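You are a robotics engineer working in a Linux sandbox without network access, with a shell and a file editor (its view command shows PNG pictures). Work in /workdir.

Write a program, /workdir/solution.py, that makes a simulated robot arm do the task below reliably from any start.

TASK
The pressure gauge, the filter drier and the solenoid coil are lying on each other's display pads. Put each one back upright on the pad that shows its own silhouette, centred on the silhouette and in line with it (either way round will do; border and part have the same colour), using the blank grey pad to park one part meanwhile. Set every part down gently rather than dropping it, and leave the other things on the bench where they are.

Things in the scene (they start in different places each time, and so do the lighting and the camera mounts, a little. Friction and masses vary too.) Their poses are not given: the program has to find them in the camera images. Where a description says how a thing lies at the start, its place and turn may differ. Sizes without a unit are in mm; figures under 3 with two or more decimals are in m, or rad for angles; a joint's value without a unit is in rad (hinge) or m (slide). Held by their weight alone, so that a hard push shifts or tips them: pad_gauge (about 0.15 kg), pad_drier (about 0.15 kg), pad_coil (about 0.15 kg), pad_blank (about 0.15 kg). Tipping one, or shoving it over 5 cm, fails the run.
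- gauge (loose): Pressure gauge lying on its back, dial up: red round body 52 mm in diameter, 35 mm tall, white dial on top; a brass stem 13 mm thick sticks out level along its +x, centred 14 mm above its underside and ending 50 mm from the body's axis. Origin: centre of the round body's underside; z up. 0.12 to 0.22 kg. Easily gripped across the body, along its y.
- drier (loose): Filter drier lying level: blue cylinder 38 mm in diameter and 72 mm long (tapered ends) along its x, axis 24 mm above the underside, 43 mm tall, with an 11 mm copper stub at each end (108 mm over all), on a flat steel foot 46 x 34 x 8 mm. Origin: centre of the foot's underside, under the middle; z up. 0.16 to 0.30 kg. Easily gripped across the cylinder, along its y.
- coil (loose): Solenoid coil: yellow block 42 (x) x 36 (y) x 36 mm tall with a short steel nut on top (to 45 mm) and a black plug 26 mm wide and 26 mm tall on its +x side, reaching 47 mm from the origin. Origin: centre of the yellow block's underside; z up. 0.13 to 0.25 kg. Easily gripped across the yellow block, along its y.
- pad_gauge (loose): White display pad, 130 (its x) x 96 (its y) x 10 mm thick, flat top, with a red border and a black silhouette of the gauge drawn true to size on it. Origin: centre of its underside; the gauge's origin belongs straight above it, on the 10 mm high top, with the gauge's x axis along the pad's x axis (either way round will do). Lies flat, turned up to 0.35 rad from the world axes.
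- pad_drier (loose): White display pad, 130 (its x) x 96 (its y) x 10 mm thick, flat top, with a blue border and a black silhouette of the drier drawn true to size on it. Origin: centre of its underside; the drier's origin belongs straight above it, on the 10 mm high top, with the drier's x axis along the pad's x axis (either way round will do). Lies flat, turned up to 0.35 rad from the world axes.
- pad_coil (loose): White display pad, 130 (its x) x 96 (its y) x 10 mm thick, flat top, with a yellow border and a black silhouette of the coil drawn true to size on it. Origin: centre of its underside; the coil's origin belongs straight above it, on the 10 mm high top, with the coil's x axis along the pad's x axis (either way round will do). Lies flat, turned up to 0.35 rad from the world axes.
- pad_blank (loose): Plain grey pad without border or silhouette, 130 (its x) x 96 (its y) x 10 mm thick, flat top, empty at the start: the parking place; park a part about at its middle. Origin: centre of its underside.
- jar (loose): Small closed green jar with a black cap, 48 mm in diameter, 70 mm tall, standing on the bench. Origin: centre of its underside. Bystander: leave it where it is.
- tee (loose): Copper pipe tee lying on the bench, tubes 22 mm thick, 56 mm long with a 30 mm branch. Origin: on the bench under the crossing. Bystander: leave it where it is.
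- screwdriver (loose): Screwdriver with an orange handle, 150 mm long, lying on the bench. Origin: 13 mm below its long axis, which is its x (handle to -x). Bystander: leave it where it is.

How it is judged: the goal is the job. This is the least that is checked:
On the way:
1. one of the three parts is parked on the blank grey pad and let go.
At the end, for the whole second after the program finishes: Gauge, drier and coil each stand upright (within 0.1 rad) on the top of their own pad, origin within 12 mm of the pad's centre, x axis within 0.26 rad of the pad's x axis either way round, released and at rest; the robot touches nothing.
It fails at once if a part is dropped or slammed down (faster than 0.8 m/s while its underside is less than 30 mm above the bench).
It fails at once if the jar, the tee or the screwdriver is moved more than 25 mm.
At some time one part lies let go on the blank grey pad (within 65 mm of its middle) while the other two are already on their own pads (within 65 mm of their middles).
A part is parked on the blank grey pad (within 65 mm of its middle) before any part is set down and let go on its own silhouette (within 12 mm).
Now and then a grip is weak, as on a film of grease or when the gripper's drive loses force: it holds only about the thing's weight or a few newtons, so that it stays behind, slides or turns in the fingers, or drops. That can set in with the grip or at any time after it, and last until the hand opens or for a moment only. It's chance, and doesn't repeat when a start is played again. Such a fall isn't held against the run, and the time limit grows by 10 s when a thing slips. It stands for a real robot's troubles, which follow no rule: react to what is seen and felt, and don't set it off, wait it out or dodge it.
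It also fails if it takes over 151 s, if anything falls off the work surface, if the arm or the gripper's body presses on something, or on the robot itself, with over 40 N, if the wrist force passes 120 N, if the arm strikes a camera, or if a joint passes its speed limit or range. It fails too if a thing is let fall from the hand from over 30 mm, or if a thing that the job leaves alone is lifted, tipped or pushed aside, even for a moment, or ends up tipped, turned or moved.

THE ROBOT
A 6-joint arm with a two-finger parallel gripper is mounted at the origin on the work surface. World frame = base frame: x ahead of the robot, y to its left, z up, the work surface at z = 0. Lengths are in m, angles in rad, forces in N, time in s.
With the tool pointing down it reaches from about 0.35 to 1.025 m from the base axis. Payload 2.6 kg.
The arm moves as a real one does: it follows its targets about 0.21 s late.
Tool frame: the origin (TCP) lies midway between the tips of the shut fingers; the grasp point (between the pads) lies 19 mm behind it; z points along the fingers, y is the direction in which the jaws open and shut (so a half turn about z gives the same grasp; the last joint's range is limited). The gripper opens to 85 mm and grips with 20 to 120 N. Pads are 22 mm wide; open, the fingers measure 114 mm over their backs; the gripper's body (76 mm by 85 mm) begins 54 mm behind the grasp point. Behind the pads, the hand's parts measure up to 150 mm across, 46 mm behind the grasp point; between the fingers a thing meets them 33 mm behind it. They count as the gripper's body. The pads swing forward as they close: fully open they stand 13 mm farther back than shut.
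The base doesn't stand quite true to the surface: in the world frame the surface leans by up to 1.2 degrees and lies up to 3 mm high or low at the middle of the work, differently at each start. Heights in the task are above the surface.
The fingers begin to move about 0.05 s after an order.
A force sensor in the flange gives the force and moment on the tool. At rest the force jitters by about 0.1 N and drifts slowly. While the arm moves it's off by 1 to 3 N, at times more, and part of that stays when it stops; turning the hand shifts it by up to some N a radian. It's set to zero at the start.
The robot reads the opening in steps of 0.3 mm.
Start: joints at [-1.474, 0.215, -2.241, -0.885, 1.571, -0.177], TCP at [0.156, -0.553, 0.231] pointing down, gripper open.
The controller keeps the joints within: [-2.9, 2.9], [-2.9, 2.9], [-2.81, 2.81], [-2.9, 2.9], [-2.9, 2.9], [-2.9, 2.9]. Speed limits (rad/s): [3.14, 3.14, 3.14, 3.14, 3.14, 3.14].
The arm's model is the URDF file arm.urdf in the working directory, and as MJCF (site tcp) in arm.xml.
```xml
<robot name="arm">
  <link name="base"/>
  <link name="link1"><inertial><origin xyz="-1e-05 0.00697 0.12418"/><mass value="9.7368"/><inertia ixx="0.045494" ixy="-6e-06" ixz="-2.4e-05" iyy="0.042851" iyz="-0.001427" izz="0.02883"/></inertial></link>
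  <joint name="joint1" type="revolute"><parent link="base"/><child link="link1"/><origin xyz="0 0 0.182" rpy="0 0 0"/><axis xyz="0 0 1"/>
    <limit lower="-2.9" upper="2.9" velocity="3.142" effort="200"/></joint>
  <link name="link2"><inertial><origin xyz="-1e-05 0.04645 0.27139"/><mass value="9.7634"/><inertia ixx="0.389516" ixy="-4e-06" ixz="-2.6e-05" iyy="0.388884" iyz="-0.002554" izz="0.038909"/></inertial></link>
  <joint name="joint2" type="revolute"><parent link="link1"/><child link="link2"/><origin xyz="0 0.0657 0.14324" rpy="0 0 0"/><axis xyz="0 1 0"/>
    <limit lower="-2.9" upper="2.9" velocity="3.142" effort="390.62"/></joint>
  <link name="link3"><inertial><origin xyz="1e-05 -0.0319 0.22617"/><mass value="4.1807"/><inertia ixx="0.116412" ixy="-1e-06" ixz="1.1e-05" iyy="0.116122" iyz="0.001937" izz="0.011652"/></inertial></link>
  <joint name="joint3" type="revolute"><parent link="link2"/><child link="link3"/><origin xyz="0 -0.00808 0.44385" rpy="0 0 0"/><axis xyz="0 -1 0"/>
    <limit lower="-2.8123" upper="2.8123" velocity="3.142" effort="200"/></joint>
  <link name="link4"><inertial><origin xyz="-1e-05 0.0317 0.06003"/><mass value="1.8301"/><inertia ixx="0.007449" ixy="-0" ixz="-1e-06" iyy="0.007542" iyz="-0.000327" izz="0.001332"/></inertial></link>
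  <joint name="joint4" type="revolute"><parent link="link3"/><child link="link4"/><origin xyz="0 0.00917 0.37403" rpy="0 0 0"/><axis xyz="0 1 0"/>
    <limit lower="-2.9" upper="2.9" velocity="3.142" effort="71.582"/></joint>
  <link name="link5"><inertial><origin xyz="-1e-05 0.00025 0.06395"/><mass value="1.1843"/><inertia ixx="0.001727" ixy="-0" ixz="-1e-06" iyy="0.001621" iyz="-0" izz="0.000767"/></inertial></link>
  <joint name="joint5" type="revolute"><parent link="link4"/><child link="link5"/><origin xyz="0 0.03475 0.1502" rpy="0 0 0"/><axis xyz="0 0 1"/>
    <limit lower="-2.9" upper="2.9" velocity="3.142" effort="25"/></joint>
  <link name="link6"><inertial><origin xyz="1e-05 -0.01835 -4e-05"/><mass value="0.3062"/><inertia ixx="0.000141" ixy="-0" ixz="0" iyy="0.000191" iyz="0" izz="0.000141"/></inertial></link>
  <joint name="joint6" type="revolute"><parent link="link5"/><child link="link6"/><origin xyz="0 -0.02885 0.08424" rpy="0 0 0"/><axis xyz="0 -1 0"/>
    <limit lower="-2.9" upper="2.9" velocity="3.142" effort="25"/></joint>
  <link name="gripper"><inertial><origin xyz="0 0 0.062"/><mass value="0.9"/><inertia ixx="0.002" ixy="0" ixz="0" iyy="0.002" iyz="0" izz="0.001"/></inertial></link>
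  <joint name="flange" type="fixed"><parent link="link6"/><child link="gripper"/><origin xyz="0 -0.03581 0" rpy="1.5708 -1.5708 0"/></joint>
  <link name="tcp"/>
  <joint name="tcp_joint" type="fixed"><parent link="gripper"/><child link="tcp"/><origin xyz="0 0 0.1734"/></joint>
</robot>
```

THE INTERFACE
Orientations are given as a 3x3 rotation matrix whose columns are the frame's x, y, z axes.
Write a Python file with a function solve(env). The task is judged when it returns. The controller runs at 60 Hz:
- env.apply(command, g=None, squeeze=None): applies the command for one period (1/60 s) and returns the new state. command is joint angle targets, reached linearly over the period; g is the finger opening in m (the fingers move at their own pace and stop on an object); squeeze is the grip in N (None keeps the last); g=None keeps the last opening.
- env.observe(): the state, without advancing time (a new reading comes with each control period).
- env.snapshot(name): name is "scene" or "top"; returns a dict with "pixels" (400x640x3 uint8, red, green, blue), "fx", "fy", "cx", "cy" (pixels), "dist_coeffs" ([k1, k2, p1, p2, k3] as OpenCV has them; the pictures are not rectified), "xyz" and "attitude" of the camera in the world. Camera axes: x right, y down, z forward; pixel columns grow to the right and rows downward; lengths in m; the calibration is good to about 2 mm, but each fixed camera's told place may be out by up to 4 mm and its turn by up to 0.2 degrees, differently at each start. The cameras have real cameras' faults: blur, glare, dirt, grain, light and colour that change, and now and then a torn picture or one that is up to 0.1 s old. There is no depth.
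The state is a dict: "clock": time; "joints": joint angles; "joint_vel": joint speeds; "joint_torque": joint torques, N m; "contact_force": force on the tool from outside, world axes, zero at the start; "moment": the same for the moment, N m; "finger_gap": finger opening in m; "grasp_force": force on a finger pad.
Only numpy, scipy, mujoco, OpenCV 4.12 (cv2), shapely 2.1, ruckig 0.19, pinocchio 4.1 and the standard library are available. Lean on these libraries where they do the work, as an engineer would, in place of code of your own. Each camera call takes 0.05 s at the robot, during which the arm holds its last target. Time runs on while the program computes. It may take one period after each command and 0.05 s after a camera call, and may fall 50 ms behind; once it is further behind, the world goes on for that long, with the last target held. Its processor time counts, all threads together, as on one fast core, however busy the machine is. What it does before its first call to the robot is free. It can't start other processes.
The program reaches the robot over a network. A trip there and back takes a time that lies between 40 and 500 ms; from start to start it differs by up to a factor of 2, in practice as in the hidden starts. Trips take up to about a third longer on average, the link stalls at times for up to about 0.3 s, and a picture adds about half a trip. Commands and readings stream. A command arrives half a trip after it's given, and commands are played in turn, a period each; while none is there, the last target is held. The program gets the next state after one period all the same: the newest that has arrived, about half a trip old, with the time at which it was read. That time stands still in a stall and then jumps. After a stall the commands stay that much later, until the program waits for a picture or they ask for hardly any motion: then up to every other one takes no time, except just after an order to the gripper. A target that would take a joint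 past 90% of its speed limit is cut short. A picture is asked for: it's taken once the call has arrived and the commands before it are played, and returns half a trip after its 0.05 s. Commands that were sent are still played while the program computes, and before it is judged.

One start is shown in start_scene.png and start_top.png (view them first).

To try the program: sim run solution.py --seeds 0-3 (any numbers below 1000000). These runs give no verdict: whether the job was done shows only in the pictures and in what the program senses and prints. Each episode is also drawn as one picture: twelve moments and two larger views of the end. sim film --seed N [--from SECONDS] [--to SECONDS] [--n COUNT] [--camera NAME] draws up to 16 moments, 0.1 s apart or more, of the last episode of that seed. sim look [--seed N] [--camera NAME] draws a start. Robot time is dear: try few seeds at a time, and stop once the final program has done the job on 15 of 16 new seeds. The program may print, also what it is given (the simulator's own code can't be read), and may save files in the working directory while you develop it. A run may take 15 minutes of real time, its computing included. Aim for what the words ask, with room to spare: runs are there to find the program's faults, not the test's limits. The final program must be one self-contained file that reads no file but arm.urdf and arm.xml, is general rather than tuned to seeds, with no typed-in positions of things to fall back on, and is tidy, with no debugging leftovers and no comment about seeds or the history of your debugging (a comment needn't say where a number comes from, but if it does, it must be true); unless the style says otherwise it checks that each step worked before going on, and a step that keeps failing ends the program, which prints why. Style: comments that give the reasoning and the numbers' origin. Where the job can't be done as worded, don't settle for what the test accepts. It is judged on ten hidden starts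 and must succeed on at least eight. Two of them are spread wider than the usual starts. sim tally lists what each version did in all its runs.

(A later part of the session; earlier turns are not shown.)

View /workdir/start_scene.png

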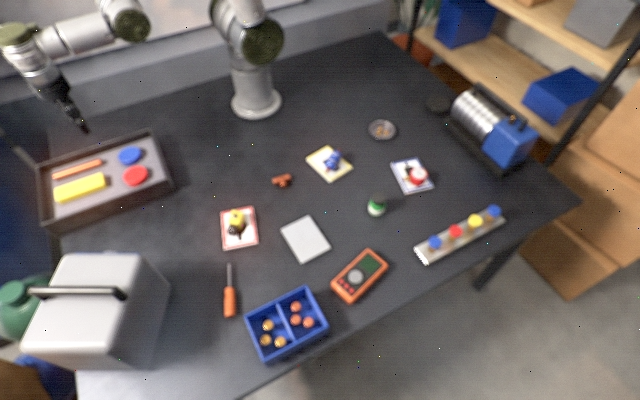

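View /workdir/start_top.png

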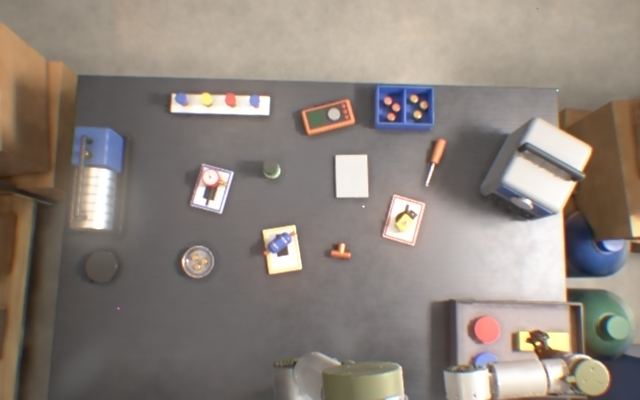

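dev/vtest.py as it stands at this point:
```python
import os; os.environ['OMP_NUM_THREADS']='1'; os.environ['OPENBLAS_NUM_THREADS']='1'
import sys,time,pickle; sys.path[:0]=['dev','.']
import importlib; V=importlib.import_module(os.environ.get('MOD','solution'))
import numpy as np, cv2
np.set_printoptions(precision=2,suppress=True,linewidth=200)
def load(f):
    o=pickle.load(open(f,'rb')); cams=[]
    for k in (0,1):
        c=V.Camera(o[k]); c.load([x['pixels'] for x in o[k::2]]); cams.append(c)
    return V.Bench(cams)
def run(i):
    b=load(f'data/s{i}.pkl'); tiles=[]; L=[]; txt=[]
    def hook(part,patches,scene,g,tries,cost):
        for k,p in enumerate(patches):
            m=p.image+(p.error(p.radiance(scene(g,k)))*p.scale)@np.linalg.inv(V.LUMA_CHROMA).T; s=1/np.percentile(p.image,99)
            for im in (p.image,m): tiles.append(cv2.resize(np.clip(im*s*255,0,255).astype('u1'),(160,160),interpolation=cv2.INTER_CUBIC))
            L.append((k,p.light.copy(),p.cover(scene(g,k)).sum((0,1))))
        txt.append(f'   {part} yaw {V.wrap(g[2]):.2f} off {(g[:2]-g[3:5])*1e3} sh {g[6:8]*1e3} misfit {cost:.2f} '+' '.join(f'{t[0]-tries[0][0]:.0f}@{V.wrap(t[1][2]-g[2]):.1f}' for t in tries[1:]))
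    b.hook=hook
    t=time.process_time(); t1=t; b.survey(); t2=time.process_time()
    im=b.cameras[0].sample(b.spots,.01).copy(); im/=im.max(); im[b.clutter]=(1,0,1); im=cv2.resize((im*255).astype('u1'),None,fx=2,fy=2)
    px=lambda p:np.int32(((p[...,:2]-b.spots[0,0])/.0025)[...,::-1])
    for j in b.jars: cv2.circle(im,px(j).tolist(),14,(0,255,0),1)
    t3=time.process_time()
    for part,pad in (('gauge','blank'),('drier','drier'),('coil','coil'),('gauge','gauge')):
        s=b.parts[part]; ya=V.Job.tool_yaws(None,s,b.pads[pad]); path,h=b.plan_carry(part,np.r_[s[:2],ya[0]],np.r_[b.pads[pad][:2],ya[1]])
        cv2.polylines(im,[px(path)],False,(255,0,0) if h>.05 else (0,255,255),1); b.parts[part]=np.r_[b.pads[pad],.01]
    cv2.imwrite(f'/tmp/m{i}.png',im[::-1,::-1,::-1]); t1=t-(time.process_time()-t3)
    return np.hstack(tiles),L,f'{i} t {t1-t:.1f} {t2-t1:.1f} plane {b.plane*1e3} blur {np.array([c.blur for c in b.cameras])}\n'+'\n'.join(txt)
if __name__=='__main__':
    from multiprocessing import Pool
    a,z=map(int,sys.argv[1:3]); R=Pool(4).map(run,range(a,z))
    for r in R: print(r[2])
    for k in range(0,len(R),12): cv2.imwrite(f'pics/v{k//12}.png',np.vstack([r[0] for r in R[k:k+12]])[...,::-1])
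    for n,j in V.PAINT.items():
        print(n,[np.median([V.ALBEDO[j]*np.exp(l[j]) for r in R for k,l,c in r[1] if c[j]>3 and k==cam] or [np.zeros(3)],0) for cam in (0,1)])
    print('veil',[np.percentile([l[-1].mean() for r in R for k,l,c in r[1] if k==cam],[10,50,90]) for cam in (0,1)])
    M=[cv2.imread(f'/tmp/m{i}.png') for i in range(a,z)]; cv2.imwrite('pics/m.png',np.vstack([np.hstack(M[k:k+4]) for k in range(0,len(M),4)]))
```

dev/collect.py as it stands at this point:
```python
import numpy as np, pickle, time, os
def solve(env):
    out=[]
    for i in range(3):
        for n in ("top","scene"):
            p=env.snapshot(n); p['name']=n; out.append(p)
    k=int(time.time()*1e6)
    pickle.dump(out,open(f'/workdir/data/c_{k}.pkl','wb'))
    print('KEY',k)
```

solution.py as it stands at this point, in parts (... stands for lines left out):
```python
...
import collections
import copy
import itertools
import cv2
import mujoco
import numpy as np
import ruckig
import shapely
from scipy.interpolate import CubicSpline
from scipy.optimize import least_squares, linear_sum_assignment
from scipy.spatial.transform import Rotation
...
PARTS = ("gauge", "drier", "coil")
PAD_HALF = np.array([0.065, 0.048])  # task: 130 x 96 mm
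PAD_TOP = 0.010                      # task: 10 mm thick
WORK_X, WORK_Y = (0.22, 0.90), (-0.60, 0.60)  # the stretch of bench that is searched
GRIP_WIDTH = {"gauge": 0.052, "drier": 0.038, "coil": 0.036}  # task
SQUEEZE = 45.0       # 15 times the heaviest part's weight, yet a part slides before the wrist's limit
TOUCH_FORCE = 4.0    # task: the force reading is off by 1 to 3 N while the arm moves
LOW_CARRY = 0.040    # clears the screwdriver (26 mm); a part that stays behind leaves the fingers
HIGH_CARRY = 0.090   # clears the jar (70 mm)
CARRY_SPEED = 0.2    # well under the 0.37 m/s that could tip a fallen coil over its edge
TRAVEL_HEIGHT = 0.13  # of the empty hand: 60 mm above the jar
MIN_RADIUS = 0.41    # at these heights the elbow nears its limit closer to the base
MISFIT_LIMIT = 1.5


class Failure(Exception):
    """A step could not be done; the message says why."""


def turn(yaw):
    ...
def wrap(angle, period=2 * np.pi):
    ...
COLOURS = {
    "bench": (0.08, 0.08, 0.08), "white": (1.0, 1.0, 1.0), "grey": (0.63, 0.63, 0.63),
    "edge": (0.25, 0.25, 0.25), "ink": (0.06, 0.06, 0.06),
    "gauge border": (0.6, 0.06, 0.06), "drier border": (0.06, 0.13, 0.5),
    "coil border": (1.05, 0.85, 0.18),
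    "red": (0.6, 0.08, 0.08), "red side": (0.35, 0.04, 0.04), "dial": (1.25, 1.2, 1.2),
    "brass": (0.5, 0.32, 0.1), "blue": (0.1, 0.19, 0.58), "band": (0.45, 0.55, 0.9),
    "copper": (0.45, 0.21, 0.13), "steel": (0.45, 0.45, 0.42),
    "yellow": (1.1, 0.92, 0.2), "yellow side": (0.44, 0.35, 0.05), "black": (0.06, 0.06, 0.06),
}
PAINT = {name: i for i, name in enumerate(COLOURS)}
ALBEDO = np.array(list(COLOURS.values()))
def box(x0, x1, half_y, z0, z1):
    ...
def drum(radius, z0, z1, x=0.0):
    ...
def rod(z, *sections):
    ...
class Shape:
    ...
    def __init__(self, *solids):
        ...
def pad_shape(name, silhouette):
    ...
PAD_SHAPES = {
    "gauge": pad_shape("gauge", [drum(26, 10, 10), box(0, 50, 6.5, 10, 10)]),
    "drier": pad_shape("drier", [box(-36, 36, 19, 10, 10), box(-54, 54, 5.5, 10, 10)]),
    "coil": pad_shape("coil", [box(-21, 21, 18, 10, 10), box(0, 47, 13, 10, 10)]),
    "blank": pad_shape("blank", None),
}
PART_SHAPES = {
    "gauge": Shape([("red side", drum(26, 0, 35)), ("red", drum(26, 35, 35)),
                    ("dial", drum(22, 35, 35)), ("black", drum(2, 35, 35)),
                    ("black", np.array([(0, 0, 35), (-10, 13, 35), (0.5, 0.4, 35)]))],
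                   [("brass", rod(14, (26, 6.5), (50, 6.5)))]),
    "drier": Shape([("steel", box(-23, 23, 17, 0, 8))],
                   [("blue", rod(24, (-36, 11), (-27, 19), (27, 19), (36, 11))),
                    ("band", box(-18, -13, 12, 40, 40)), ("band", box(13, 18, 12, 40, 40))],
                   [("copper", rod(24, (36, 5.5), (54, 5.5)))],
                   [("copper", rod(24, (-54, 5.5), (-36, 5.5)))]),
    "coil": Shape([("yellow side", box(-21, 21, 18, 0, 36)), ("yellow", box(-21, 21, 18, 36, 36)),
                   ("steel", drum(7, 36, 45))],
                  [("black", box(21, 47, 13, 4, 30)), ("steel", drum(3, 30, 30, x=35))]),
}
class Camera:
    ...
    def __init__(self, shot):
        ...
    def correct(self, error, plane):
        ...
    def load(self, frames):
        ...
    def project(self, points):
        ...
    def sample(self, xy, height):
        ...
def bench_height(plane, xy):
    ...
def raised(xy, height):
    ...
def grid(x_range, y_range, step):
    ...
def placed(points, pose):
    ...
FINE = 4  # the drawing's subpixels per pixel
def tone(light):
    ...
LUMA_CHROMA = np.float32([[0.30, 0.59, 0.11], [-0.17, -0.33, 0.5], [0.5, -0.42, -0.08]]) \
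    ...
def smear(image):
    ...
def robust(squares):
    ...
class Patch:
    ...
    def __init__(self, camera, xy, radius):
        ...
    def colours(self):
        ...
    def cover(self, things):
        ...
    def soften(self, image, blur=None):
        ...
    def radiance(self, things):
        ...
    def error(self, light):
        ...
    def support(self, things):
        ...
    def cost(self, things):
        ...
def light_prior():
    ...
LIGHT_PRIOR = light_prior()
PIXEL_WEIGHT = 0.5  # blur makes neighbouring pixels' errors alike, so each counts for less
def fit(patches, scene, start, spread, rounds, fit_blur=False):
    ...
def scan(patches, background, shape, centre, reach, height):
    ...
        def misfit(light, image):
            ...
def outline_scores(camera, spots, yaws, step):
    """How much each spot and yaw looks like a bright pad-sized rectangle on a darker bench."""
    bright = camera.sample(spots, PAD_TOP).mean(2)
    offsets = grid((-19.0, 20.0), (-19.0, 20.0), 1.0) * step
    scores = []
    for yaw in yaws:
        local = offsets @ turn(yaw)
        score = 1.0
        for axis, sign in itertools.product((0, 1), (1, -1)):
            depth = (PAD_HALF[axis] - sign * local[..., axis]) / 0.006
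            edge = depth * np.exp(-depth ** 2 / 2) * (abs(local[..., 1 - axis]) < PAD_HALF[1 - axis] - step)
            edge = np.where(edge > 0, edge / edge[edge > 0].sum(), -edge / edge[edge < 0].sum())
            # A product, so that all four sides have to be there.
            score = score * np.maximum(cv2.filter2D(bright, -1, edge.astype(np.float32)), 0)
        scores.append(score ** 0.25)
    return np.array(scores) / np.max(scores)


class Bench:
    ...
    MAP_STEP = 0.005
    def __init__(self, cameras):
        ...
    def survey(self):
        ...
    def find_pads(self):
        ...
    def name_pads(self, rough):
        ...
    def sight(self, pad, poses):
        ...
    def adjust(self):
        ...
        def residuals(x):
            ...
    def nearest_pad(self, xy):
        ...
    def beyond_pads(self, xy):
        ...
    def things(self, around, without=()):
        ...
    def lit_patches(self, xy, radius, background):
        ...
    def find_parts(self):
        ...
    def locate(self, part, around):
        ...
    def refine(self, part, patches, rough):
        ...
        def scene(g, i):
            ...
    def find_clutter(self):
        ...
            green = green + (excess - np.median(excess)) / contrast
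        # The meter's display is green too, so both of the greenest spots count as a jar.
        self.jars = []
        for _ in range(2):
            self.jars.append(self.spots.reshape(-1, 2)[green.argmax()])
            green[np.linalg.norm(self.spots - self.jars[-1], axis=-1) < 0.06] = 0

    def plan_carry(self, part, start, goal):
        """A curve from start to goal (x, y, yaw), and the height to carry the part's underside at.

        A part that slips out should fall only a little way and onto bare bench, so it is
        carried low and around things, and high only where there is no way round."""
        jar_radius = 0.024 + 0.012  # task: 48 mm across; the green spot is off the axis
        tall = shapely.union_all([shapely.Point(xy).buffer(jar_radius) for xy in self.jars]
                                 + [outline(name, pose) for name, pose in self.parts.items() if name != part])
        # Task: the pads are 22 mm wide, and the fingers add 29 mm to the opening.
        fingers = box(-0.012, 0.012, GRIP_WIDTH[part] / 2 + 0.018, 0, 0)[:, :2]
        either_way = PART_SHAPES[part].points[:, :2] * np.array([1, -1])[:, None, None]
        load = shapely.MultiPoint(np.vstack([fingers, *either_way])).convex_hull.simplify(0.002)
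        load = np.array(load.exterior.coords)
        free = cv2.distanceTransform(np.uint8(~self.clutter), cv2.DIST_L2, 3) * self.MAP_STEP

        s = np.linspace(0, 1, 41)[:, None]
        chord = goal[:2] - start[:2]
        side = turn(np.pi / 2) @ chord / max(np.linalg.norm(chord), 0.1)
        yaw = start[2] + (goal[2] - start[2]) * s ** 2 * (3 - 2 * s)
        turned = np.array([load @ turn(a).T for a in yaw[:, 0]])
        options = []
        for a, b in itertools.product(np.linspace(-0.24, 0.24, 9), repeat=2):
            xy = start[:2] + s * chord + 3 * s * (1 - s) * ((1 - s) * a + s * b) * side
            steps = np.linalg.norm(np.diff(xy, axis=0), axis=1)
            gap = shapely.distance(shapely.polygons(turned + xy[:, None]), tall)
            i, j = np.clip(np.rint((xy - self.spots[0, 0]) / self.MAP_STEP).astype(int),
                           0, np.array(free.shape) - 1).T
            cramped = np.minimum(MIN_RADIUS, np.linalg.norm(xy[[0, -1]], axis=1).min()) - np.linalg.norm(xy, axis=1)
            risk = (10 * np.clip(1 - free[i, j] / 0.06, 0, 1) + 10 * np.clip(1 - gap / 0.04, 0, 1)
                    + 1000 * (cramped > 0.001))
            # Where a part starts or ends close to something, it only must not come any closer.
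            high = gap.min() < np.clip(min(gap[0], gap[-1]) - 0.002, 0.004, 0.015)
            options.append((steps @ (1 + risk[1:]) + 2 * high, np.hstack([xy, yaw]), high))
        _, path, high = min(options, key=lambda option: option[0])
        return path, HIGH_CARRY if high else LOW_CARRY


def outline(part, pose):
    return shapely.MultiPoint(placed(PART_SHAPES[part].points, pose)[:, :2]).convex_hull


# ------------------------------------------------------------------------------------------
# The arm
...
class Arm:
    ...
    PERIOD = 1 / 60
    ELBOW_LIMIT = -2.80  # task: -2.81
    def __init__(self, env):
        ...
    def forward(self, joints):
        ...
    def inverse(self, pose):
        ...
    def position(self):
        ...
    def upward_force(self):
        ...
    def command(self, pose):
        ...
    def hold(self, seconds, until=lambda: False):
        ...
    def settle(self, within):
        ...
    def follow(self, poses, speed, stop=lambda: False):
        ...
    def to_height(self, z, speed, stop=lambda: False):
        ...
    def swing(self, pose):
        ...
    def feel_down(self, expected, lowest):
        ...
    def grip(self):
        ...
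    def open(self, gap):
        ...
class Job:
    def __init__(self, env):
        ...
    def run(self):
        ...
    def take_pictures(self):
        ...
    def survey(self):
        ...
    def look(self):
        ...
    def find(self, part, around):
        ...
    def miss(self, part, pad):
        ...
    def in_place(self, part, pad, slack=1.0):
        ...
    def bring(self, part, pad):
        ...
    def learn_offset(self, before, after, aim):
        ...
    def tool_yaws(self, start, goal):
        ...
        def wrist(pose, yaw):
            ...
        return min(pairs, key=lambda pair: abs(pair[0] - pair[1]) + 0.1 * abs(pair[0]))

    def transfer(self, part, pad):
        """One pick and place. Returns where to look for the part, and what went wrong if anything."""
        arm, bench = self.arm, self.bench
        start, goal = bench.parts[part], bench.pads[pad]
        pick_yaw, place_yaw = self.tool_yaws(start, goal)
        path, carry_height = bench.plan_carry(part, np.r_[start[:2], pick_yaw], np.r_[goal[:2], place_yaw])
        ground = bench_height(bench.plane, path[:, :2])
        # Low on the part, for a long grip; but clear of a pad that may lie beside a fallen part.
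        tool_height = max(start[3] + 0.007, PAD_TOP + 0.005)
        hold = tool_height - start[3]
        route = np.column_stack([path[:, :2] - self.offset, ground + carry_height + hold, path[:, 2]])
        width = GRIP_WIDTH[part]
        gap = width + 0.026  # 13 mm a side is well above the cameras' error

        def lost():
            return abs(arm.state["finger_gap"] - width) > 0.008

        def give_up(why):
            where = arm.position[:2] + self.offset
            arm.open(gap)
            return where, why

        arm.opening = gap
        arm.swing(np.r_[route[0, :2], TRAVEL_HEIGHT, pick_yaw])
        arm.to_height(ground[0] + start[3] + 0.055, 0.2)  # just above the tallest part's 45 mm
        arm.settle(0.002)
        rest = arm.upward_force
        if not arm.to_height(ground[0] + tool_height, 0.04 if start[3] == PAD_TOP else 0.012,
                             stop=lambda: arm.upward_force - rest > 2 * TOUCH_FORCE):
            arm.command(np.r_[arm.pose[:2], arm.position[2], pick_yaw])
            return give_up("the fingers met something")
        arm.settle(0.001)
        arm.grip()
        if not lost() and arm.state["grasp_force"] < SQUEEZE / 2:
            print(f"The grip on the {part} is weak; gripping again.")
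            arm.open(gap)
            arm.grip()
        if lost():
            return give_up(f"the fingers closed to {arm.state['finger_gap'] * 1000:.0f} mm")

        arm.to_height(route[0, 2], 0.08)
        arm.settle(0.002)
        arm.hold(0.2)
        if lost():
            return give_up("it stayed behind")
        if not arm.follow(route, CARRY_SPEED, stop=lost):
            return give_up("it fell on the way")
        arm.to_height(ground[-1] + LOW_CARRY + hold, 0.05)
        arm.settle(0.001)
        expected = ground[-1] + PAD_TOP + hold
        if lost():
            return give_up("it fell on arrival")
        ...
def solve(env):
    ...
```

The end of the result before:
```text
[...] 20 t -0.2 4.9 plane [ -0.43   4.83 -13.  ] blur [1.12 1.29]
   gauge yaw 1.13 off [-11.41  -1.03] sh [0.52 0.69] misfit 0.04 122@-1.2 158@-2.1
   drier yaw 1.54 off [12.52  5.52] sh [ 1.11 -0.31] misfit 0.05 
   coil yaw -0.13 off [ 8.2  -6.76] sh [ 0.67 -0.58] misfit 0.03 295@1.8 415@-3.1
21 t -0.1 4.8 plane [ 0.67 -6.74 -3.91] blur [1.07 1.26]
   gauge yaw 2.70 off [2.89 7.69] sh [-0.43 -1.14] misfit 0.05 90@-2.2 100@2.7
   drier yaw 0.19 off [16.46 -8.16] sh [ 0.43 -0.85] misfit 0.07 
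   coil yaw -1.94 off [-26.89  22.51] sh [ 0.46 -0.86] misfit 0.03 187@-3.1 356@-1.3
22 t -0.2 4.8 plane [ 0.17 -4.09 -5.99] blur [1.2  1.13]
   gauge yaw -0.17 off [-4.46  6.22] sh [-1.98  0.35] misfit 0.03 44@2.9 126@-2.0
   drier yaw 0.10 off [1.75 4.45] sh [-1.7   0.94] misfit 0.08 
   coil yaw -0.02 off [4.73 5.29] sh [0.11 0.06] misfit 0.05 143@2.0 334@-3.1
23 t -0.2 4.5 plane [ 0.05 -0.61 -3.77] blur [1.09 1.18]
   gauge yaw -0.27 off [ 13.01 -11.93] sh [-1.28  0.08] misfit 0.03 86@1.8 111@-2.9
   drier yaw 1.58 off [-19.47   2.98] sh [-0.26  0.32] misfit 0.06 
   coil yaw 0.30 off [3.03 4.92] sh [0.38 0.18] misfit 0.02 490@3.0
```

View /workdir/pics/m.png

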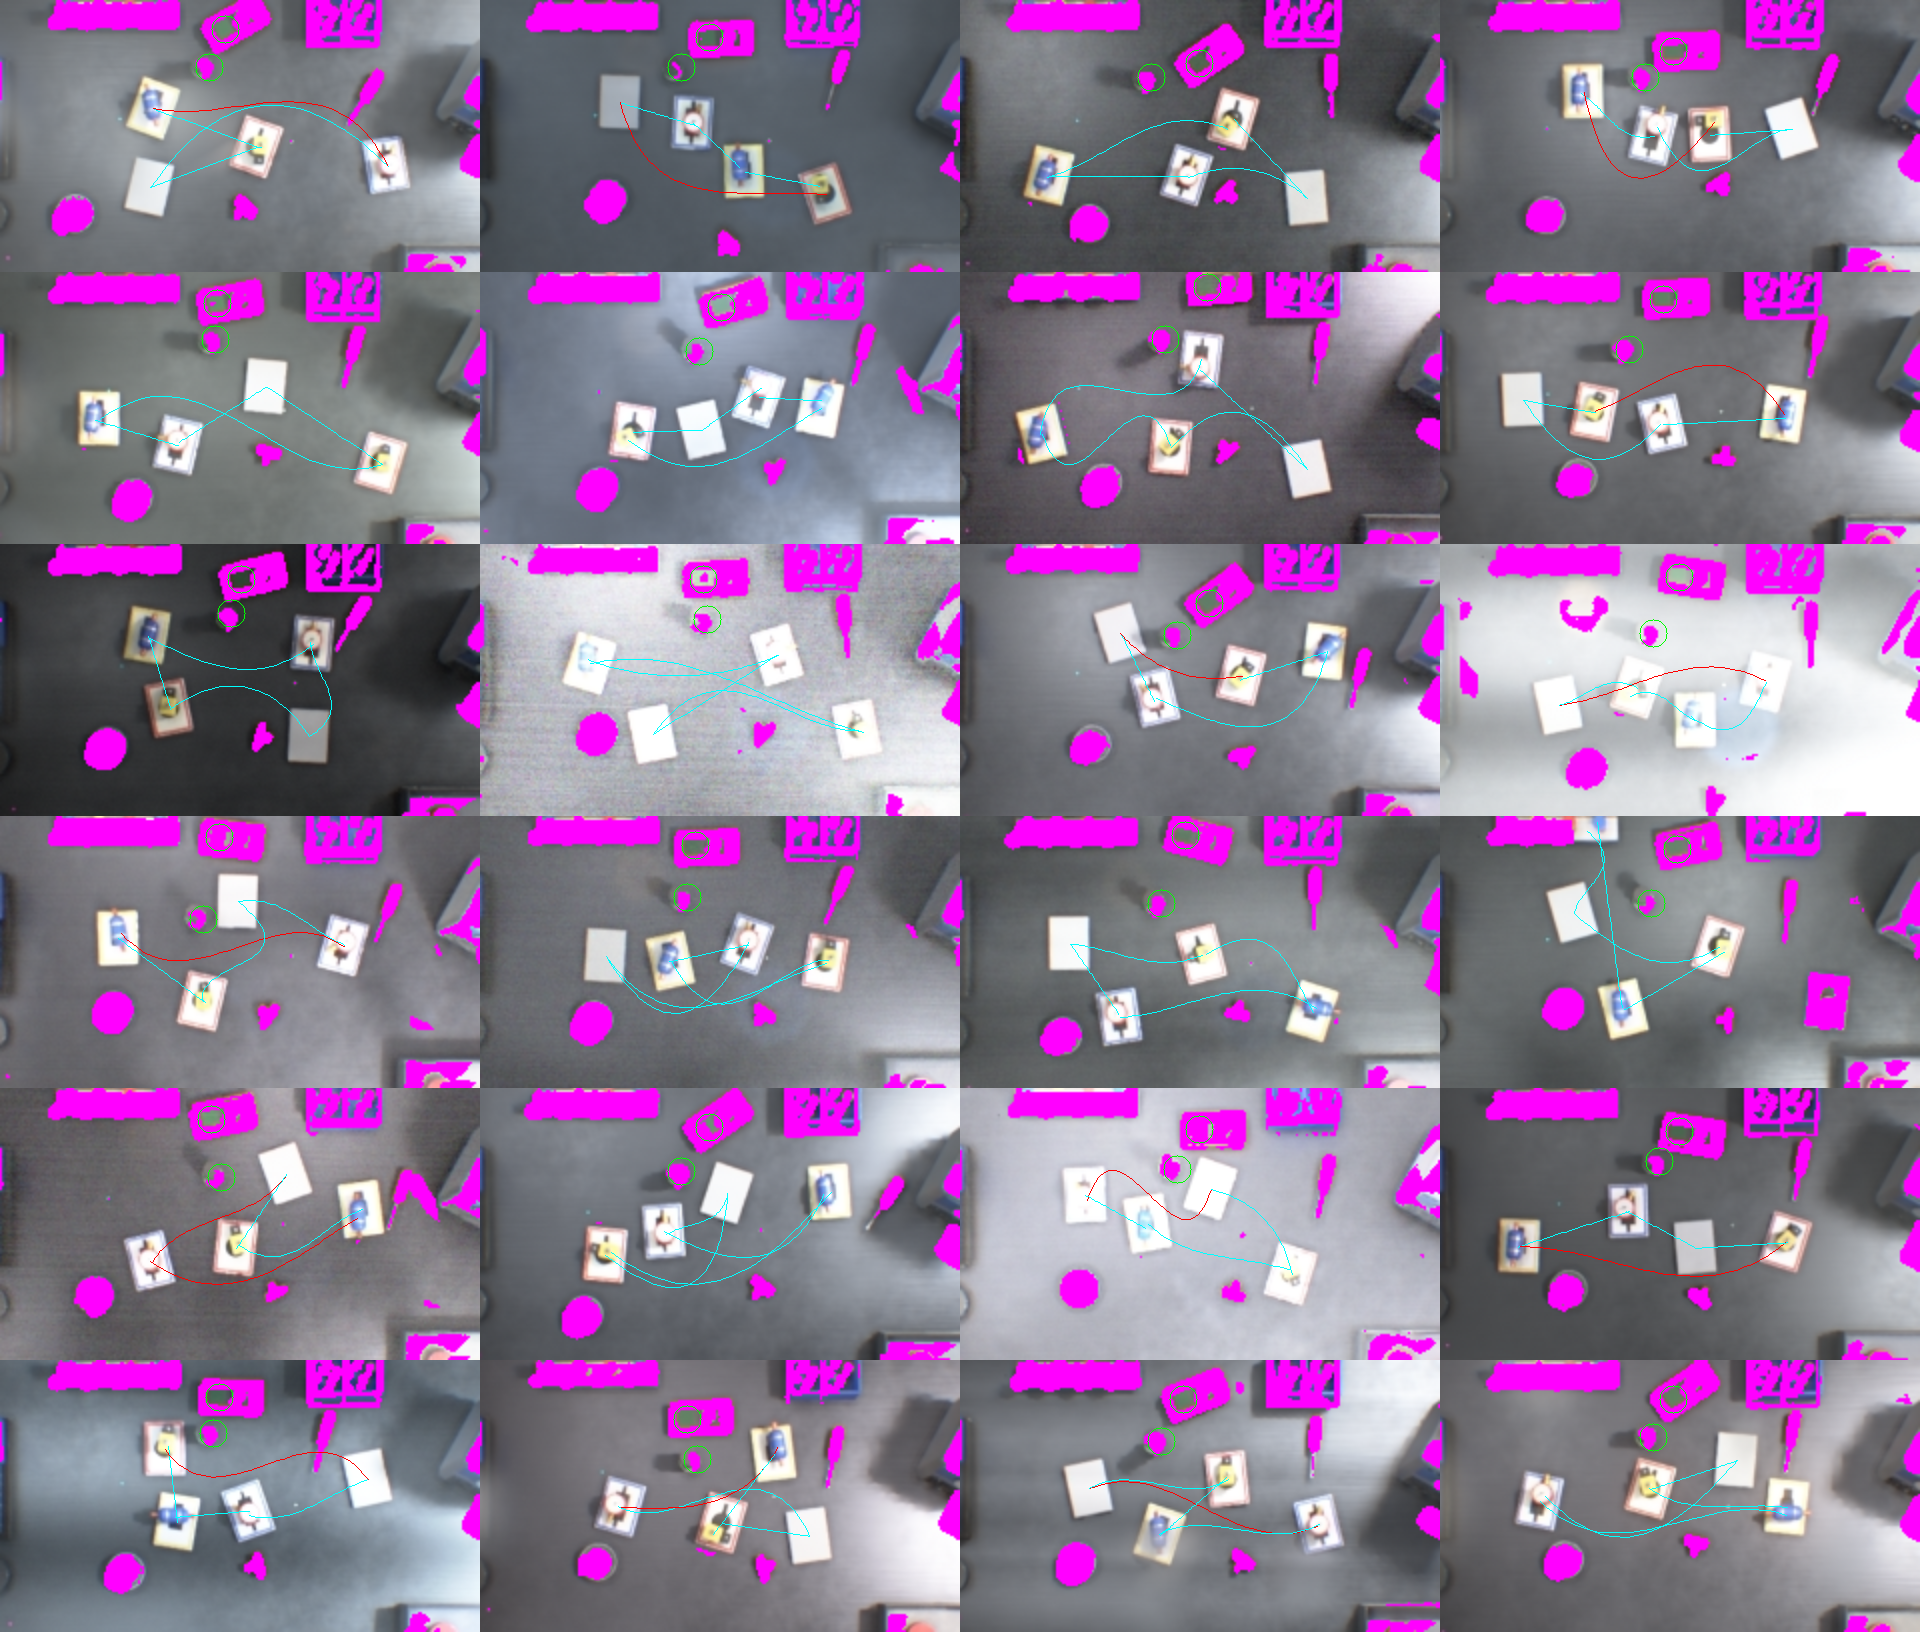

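```bash
cd /workdir; python - <<'E'
s=open('solution.py').read()
s=s.replace('''    return np.array(scores) / np.max(scores)
''','''    scores = np.array(scores)
    rim = round(PAD_HALF[0] / step)  # nearer the edge the filter sees mirrored things
    scores[:, :rim] = scores[:, -rim:] = scores[:, :, :rim] = scores[:, :, -rim:] = 0
    return scores / scores.max()
''')
s=s.replace("MISFIT_LIMIT = 1.5","MISFIT_LIMIT = 0.45  # share of the error left once a part is drawn; true fits left up to 0.26")
a=s.index('    def plan_carry'); b=s.index('def outline(')
s=s[:a]+'''    def plan_carry(self, part, goal, swing):
        """The part's way to goal (x, y), as rows of x, y, height of its underside and turn.

        A part that slips out should fall only a little way and onto bare bench, so it is
        carried low and around things, and lifted over them only where there is no way round."""
        start = self.parts[part]
        jar_radius = 0.024 + 0.012  # task: 48 mm across; the green spot is off the axis
        tall = shapely.union_all([shapely.Point(xy).buffer(jar_radius, quad_segs=4) for xy in self.jars]
                                 + [outline(name, pose) for name, pose in self.parts.items() if name != part])
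        # Task: the fingers are 22 mm wide and add 29 mm to the opening.
        fingers = box(-0.012, 0.012, GRIP_WIDTH[part] / 2 + 0.018, 0, 0)
        load = shapely.MultiPoint(np.vstack([fingers, PART_SHAPES[part].points])[:, :2]).convex_hull
        load = np.array(load.simplify(0.002).exterior.coords)
        free = cv2.distanceTransform(np.uint8(~self.clutter), cv2.DIST_L2, 3) * self.MAP_STEP

        s = np.linspace(0, 1, 49)
        chord = goal - start[:2]
        side = turn(np.pi / 2) @ chord / max(np.linalg.norm(chord), 0.2)  # short ways bend less
        turns = swing * smoothstep(s)
        loads = np.array([load @ turn(start[2] + angle).T for angle in turns])
        bends = np.sin(np.pi * np.outer(s, (1, 2, 3)))
        closest = min(MIN_RADIUS, np.linalg.norm(start[:2]), np.linalg.norm(goal)) - 0.001
        options = []
        for bend in itertools.product(np.linspace(-0.2, 0.2, 15), np.linspace(-0.07, 0.07, 5), (-0.03, 0, 0.03)):
            xy = start[:2] + np.outer(s, chord) + np.outer(bends @ bend, side)
            if np.linalg.norm(xy, axis=1).min() < closest and options:
                continue
            along = np.r_[0, np.cumsum(np.linalg.norm(np.diff(xy, axis=0), axis=1))]
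            gap = shapely.distance(shapely.polygons(loads + xy[:, None]), tall)
            # Where a part starts or ends close to something, it only must not come any closer.
            blocked = gap < np.clip(min(gap[0], gap[-1]) - 0.002, 0.005, 0.013)
            to_blocked = abs(along[:, None] - along[blocked]).min(1, initial=1.0)
            lift = smoothstep((0.1 - to_blocked) / 0.08)
            i, j = np.clip(np.rint((xy - self.spots[0, 0]) / self.MAP_STEP).astype(int),
                           0, np.array(free.shape) - 1).T
            # A metre close to things counts as ten, and a metre up high as fifteen.
            risk = 10 * np.clip(1 - free[i, j] / 0.06, 0, 1) + 10 * np.clip(1 - gap / 0.03, 0, 1) + 15 * lift
            options.append((np.diff(along) @ (1 + risk[1:]),
                            np.column_stack([xy, LOW_CARRY + (HIGH_CARRY - LOW_CARRY) * lift, turns])))
        return min(options, key=lambda option: option[0])[1]


'''+s[b:]
s=s.replace('''            if np.linalg.norm(xy, axis=1).min() < closest and options:
                continue
''','''            if np.linalg.norm(xy, axis=1).min() < closest:
                continue
''').replace('''        return min(options, key''','''        if not options:
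            raise Failure(f"there is no way for the {part} within the arm's reach")
        return min(options, key''')
s=s.replace('''def wrap(''','''def smoothstep(s):
    s = np.clip(s, 0, 1)
    return s * s * (3 - 2 * s)


def wrap(''')
s=s.replace("path, carry_height = bench.plan_carry(part, np.r_[start[:2], pick_yaw], np.r_[goal[:2], place_yaw])","path = bench.plan_carry(part, goal[:2], place_yaw - pick_yaw)")
s=s.replace("ground + carry_height + hold, path[:, 2]])","ground + path[:, 2] + hold, pick_yaw + path[:, 3]])")
s=s.replace('''        if not arm.follow(route, CARRY''','''        if not arm.follow(route, CARRY''')
open('solution.py','w').write(s)
t=open('dev/vtest.py').read()
t=t.replace("path,h=b.plan_carry(part,np.r_[s[:2],ya[0]],np.r_[b.pads[pad][:2],ya[1]])","path=b.plan_carry(part,b.pads[pad][:2],ya[1]-ya[0]); h=path[:,2].max()")
open('dev/vtest.py','w').write(t)
E
cat > dev/wrap.py <<'E'
# development wrapper: runs solution.py and records states, pictures and fits
import sys,time,pickle,traceback; sys.path.insert(0,'/workdir')
import numpy as np, cv2
import solution as S
class Env:
    def __init__(s,e): s.e=e; s.log=[]; s.shots=[]
    def observe(s): return s.e.observe()
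    def apply(s,q,g=None,sq=None):
        st=s.e.apply(q,g,sq); s.log.append(np.r_[st['clock'],st['finger_gap'],st['grasp_force'],st['contact_force'],st['moment'],st['joints'],q]); return st
    def snapshot(s,n):
        p=s.e.snapshot(n); s.shots.append(p); return p
def solve(env):
    e=Env(env); tiles=[]; calls=[]
    def hook(self,part,patches,scene,g,tries,misfit):
        row=[]
        for k,p in enumerate(patches):
            m=p.image+(p.error(p.radiance(scene(g,k)))*p.scale)@np.linalg.inv(S.LUMA_CHROMA).T
            for im in (p.image,m): row.append(cv2.resize(np.clip(im*255/np.percentile(p.image,99),0,255).astype('u1'),(120,120),interpolation=cv2.INTER_CUBIC))
        tiles.append(np.hstack(row))
        if misfit>.2 or (len(tries)>1 and tries[1][0]-tries[0][0]<30): print('   fit',part,'misfit %.2f'%misfit,[round(t[0]-tries[0][0]) for t in tries])
    S.Bench.hook=hook
    fd=S.Arm.feel_down
    def feel(self,ex,lo,*a,**k):
        t=self.state['clock']; r=fd(self,ex,lo,*a,**k); print('   touch %+.1f mm, %.1f s'%((self.pose[2]-ex)*1e3,self.state['clock']-t)); return r
    S.Arm.feel_down=feel
    loc=S.Bench.locate
    def locate(self,part,around):
        calls.append((len(e.shots),part,np.array(around),{k:v.copy() for k,v in self.parts.items()})); return loc(self,part,around)
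    S.Bench.locate=locate
    try: S.solve(e)
    except Exception: print(traceback.format_exc())
    k=int(time.time()*1e6); pickle.dump(dict(log=np.array(e.log),shots=e.shots,tiles=tiles,calls=calls),open(f'/workdir/data/c_{k}.pkl','wb')); print('KEY',k)
E
cat > dev/run.sh <<'E'
cd /workdir; sim run ${2:-dev/wrap.py} --seeds $1 > log.txt 2>&1; cat log.txt >> all_logs.txt
awk '/^seed.*ran|^seed [0-9]+:/{s=$2; sub(":","",s)} /KEY/{system("mv data/c_"$2".pkl data/r"s".pkl")}' log.txt; grep -v -e KEY -e printed: log.txt | sed 's/(forces smoothed.*limit)//'
E
python dev/vtest.py 0 24 | grep -A3 '^15'; time sh dev/run.sh 0-3
```

View /workdir/pics/m.png

```text
15 t -0.3 4.8 plane [-0.78  6.13 11.19] blur [1.17 1.18]
   gauge yaw -3.14 off [-16.93   7.25] sh [0.81 0.95] misfit 0.03 47@-2.5 140@1.3
   drier yaw 0.09 off [5.61 6.83] sh [-0.08  0.15] misfit 0.05 
   coil yaw -0.11 off [-11.51 -14.01] sh [0.23 0.27] misfit 0.03 215@3.0 284@-1.7
seed 0: ran (93.1 s, 6.15 s of it while the program computed)
  peaks : {'wrist_N': 9.05, 'joint_speed': 0.36}
       touch +2.2 mm, 3.2 s
     20.7 s: gauge to the blank pad: set down; 1.9 mm and 0.00 rad off
       touch -0.3 mm, 3.7 s
     39.4 s: drier to the drier pad: set down; 1.0 mm and 0.02 rad off
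    The grip on the coil is weak; gripping again.
       touch +0.6 mm, 3.9 s
     57.4 s: coil to the coil pad: set down; 1.7 mm and 0.02 rad off
       touch +3.9 mm, 2.9 s
     73.5 s: gauge to the gauge pad: set down; 2.3 mm and 0.16 rad off
       touch +0.7 mm, 3.6 s
       fit gauge misfit 0.05 [0, 28, 150]
     89.4 s: gauge to the gauge pad: set down; 1.1 mm and 0.02 rad off
    Done: each part is on its own pad.
seed 1: ran (72.85 s, 5.88 s of it while the program computed)
  peaks : {'wrist_N': 9.86, 'joint_speed': 0.36}
       touch +0.8 mm, 3.3 s
     18.8 s: gauge to the blank pad: set down; 2.1 mm and 0.01 rad off
       touch -0.3 mm, 3.6 s
     34.9 s: drier to the drier pad: set down; 1.8 mm and 0.01 rad off
       touch +0.8 mm, 3.3 s
     50.8 s: coil to the coil pad: set down; 1.5 mm and 0.03 rad off
       touch +1.5 mm, 3.2 s
     69.2 s: gauge to the gauge pad: set down; 1.2 mm and 0.09 rad off
    Done: each part is on its own pad.
seed 2: ran (75.25 s, 5.33 s of it while the program computed)
  peaks : {'wrist_N': 8.75, 'joint_speed': 0.36}
       touch +0.3 mm, 3.4 s
       fit gauge misfit 0.14 [0, 26, 147]
     18.9 s: gauge to the blank pad: set down; 4.7 mm and 0.16 rad off
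       touch -0.2 mm, 4.2 s
     37.4 s: drier to the drier pad: set down; 1.6 mm and 0.02 rad off
       touch +1.1 mm, 3.3 s
     54.9 s: coil to the coil pad: set down; 2.5 mm and 0.01 rad off
       touch +1.7 mm, 3.2 s
       fit gauge misfit 0.05 [0, 24, 133]
     71.7 s: gauge to the gauge pad: set down; 2.1 mm and 0.10 rad off
    Done: each part is on its own pad.
seed 3: ran (77.44 s, 5.94 s of it while the program computed)
  peaks : {'wrist_N': 8.29, 'joint_speed': 0.54}
       touch +4.0 mm, 2.7 s
     19.7 s: gauge to the blank pad: set down; 1.4 mm and 0.14 rad off
       touch +0.2 mm, 3.7 s
     36.8 s: drier to the drier pad: set down; 1.0 mm and 0.02 rad off
       touch -0.4 mm, 3.6 s
     56.1 s: coil to the coil pad: set down; 0.6 mm and 0.04 rad off
       touch -1.4 mm, 4.0 s
       fit gauge misfit 0.06 [0, 18, 119]
     73.7 s: gauge to the gauge pad: set down; 0.8 mm and 0.00 rad off
    Done: each part is on its own pad.
seed 0 drawn, picture: /workdir/pics/film_29_0.png
seed 1 drawn, picture: /workdir/pics/film_29_1.png
seed 2 drawn, picture: /workdir/pics/film_29_2.png
seed 3 drawn, picture: /workdir/pics/film_29_3.png
4 run

real	2m2.808s
user	0m0.052s
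sys	0m0.023s
```

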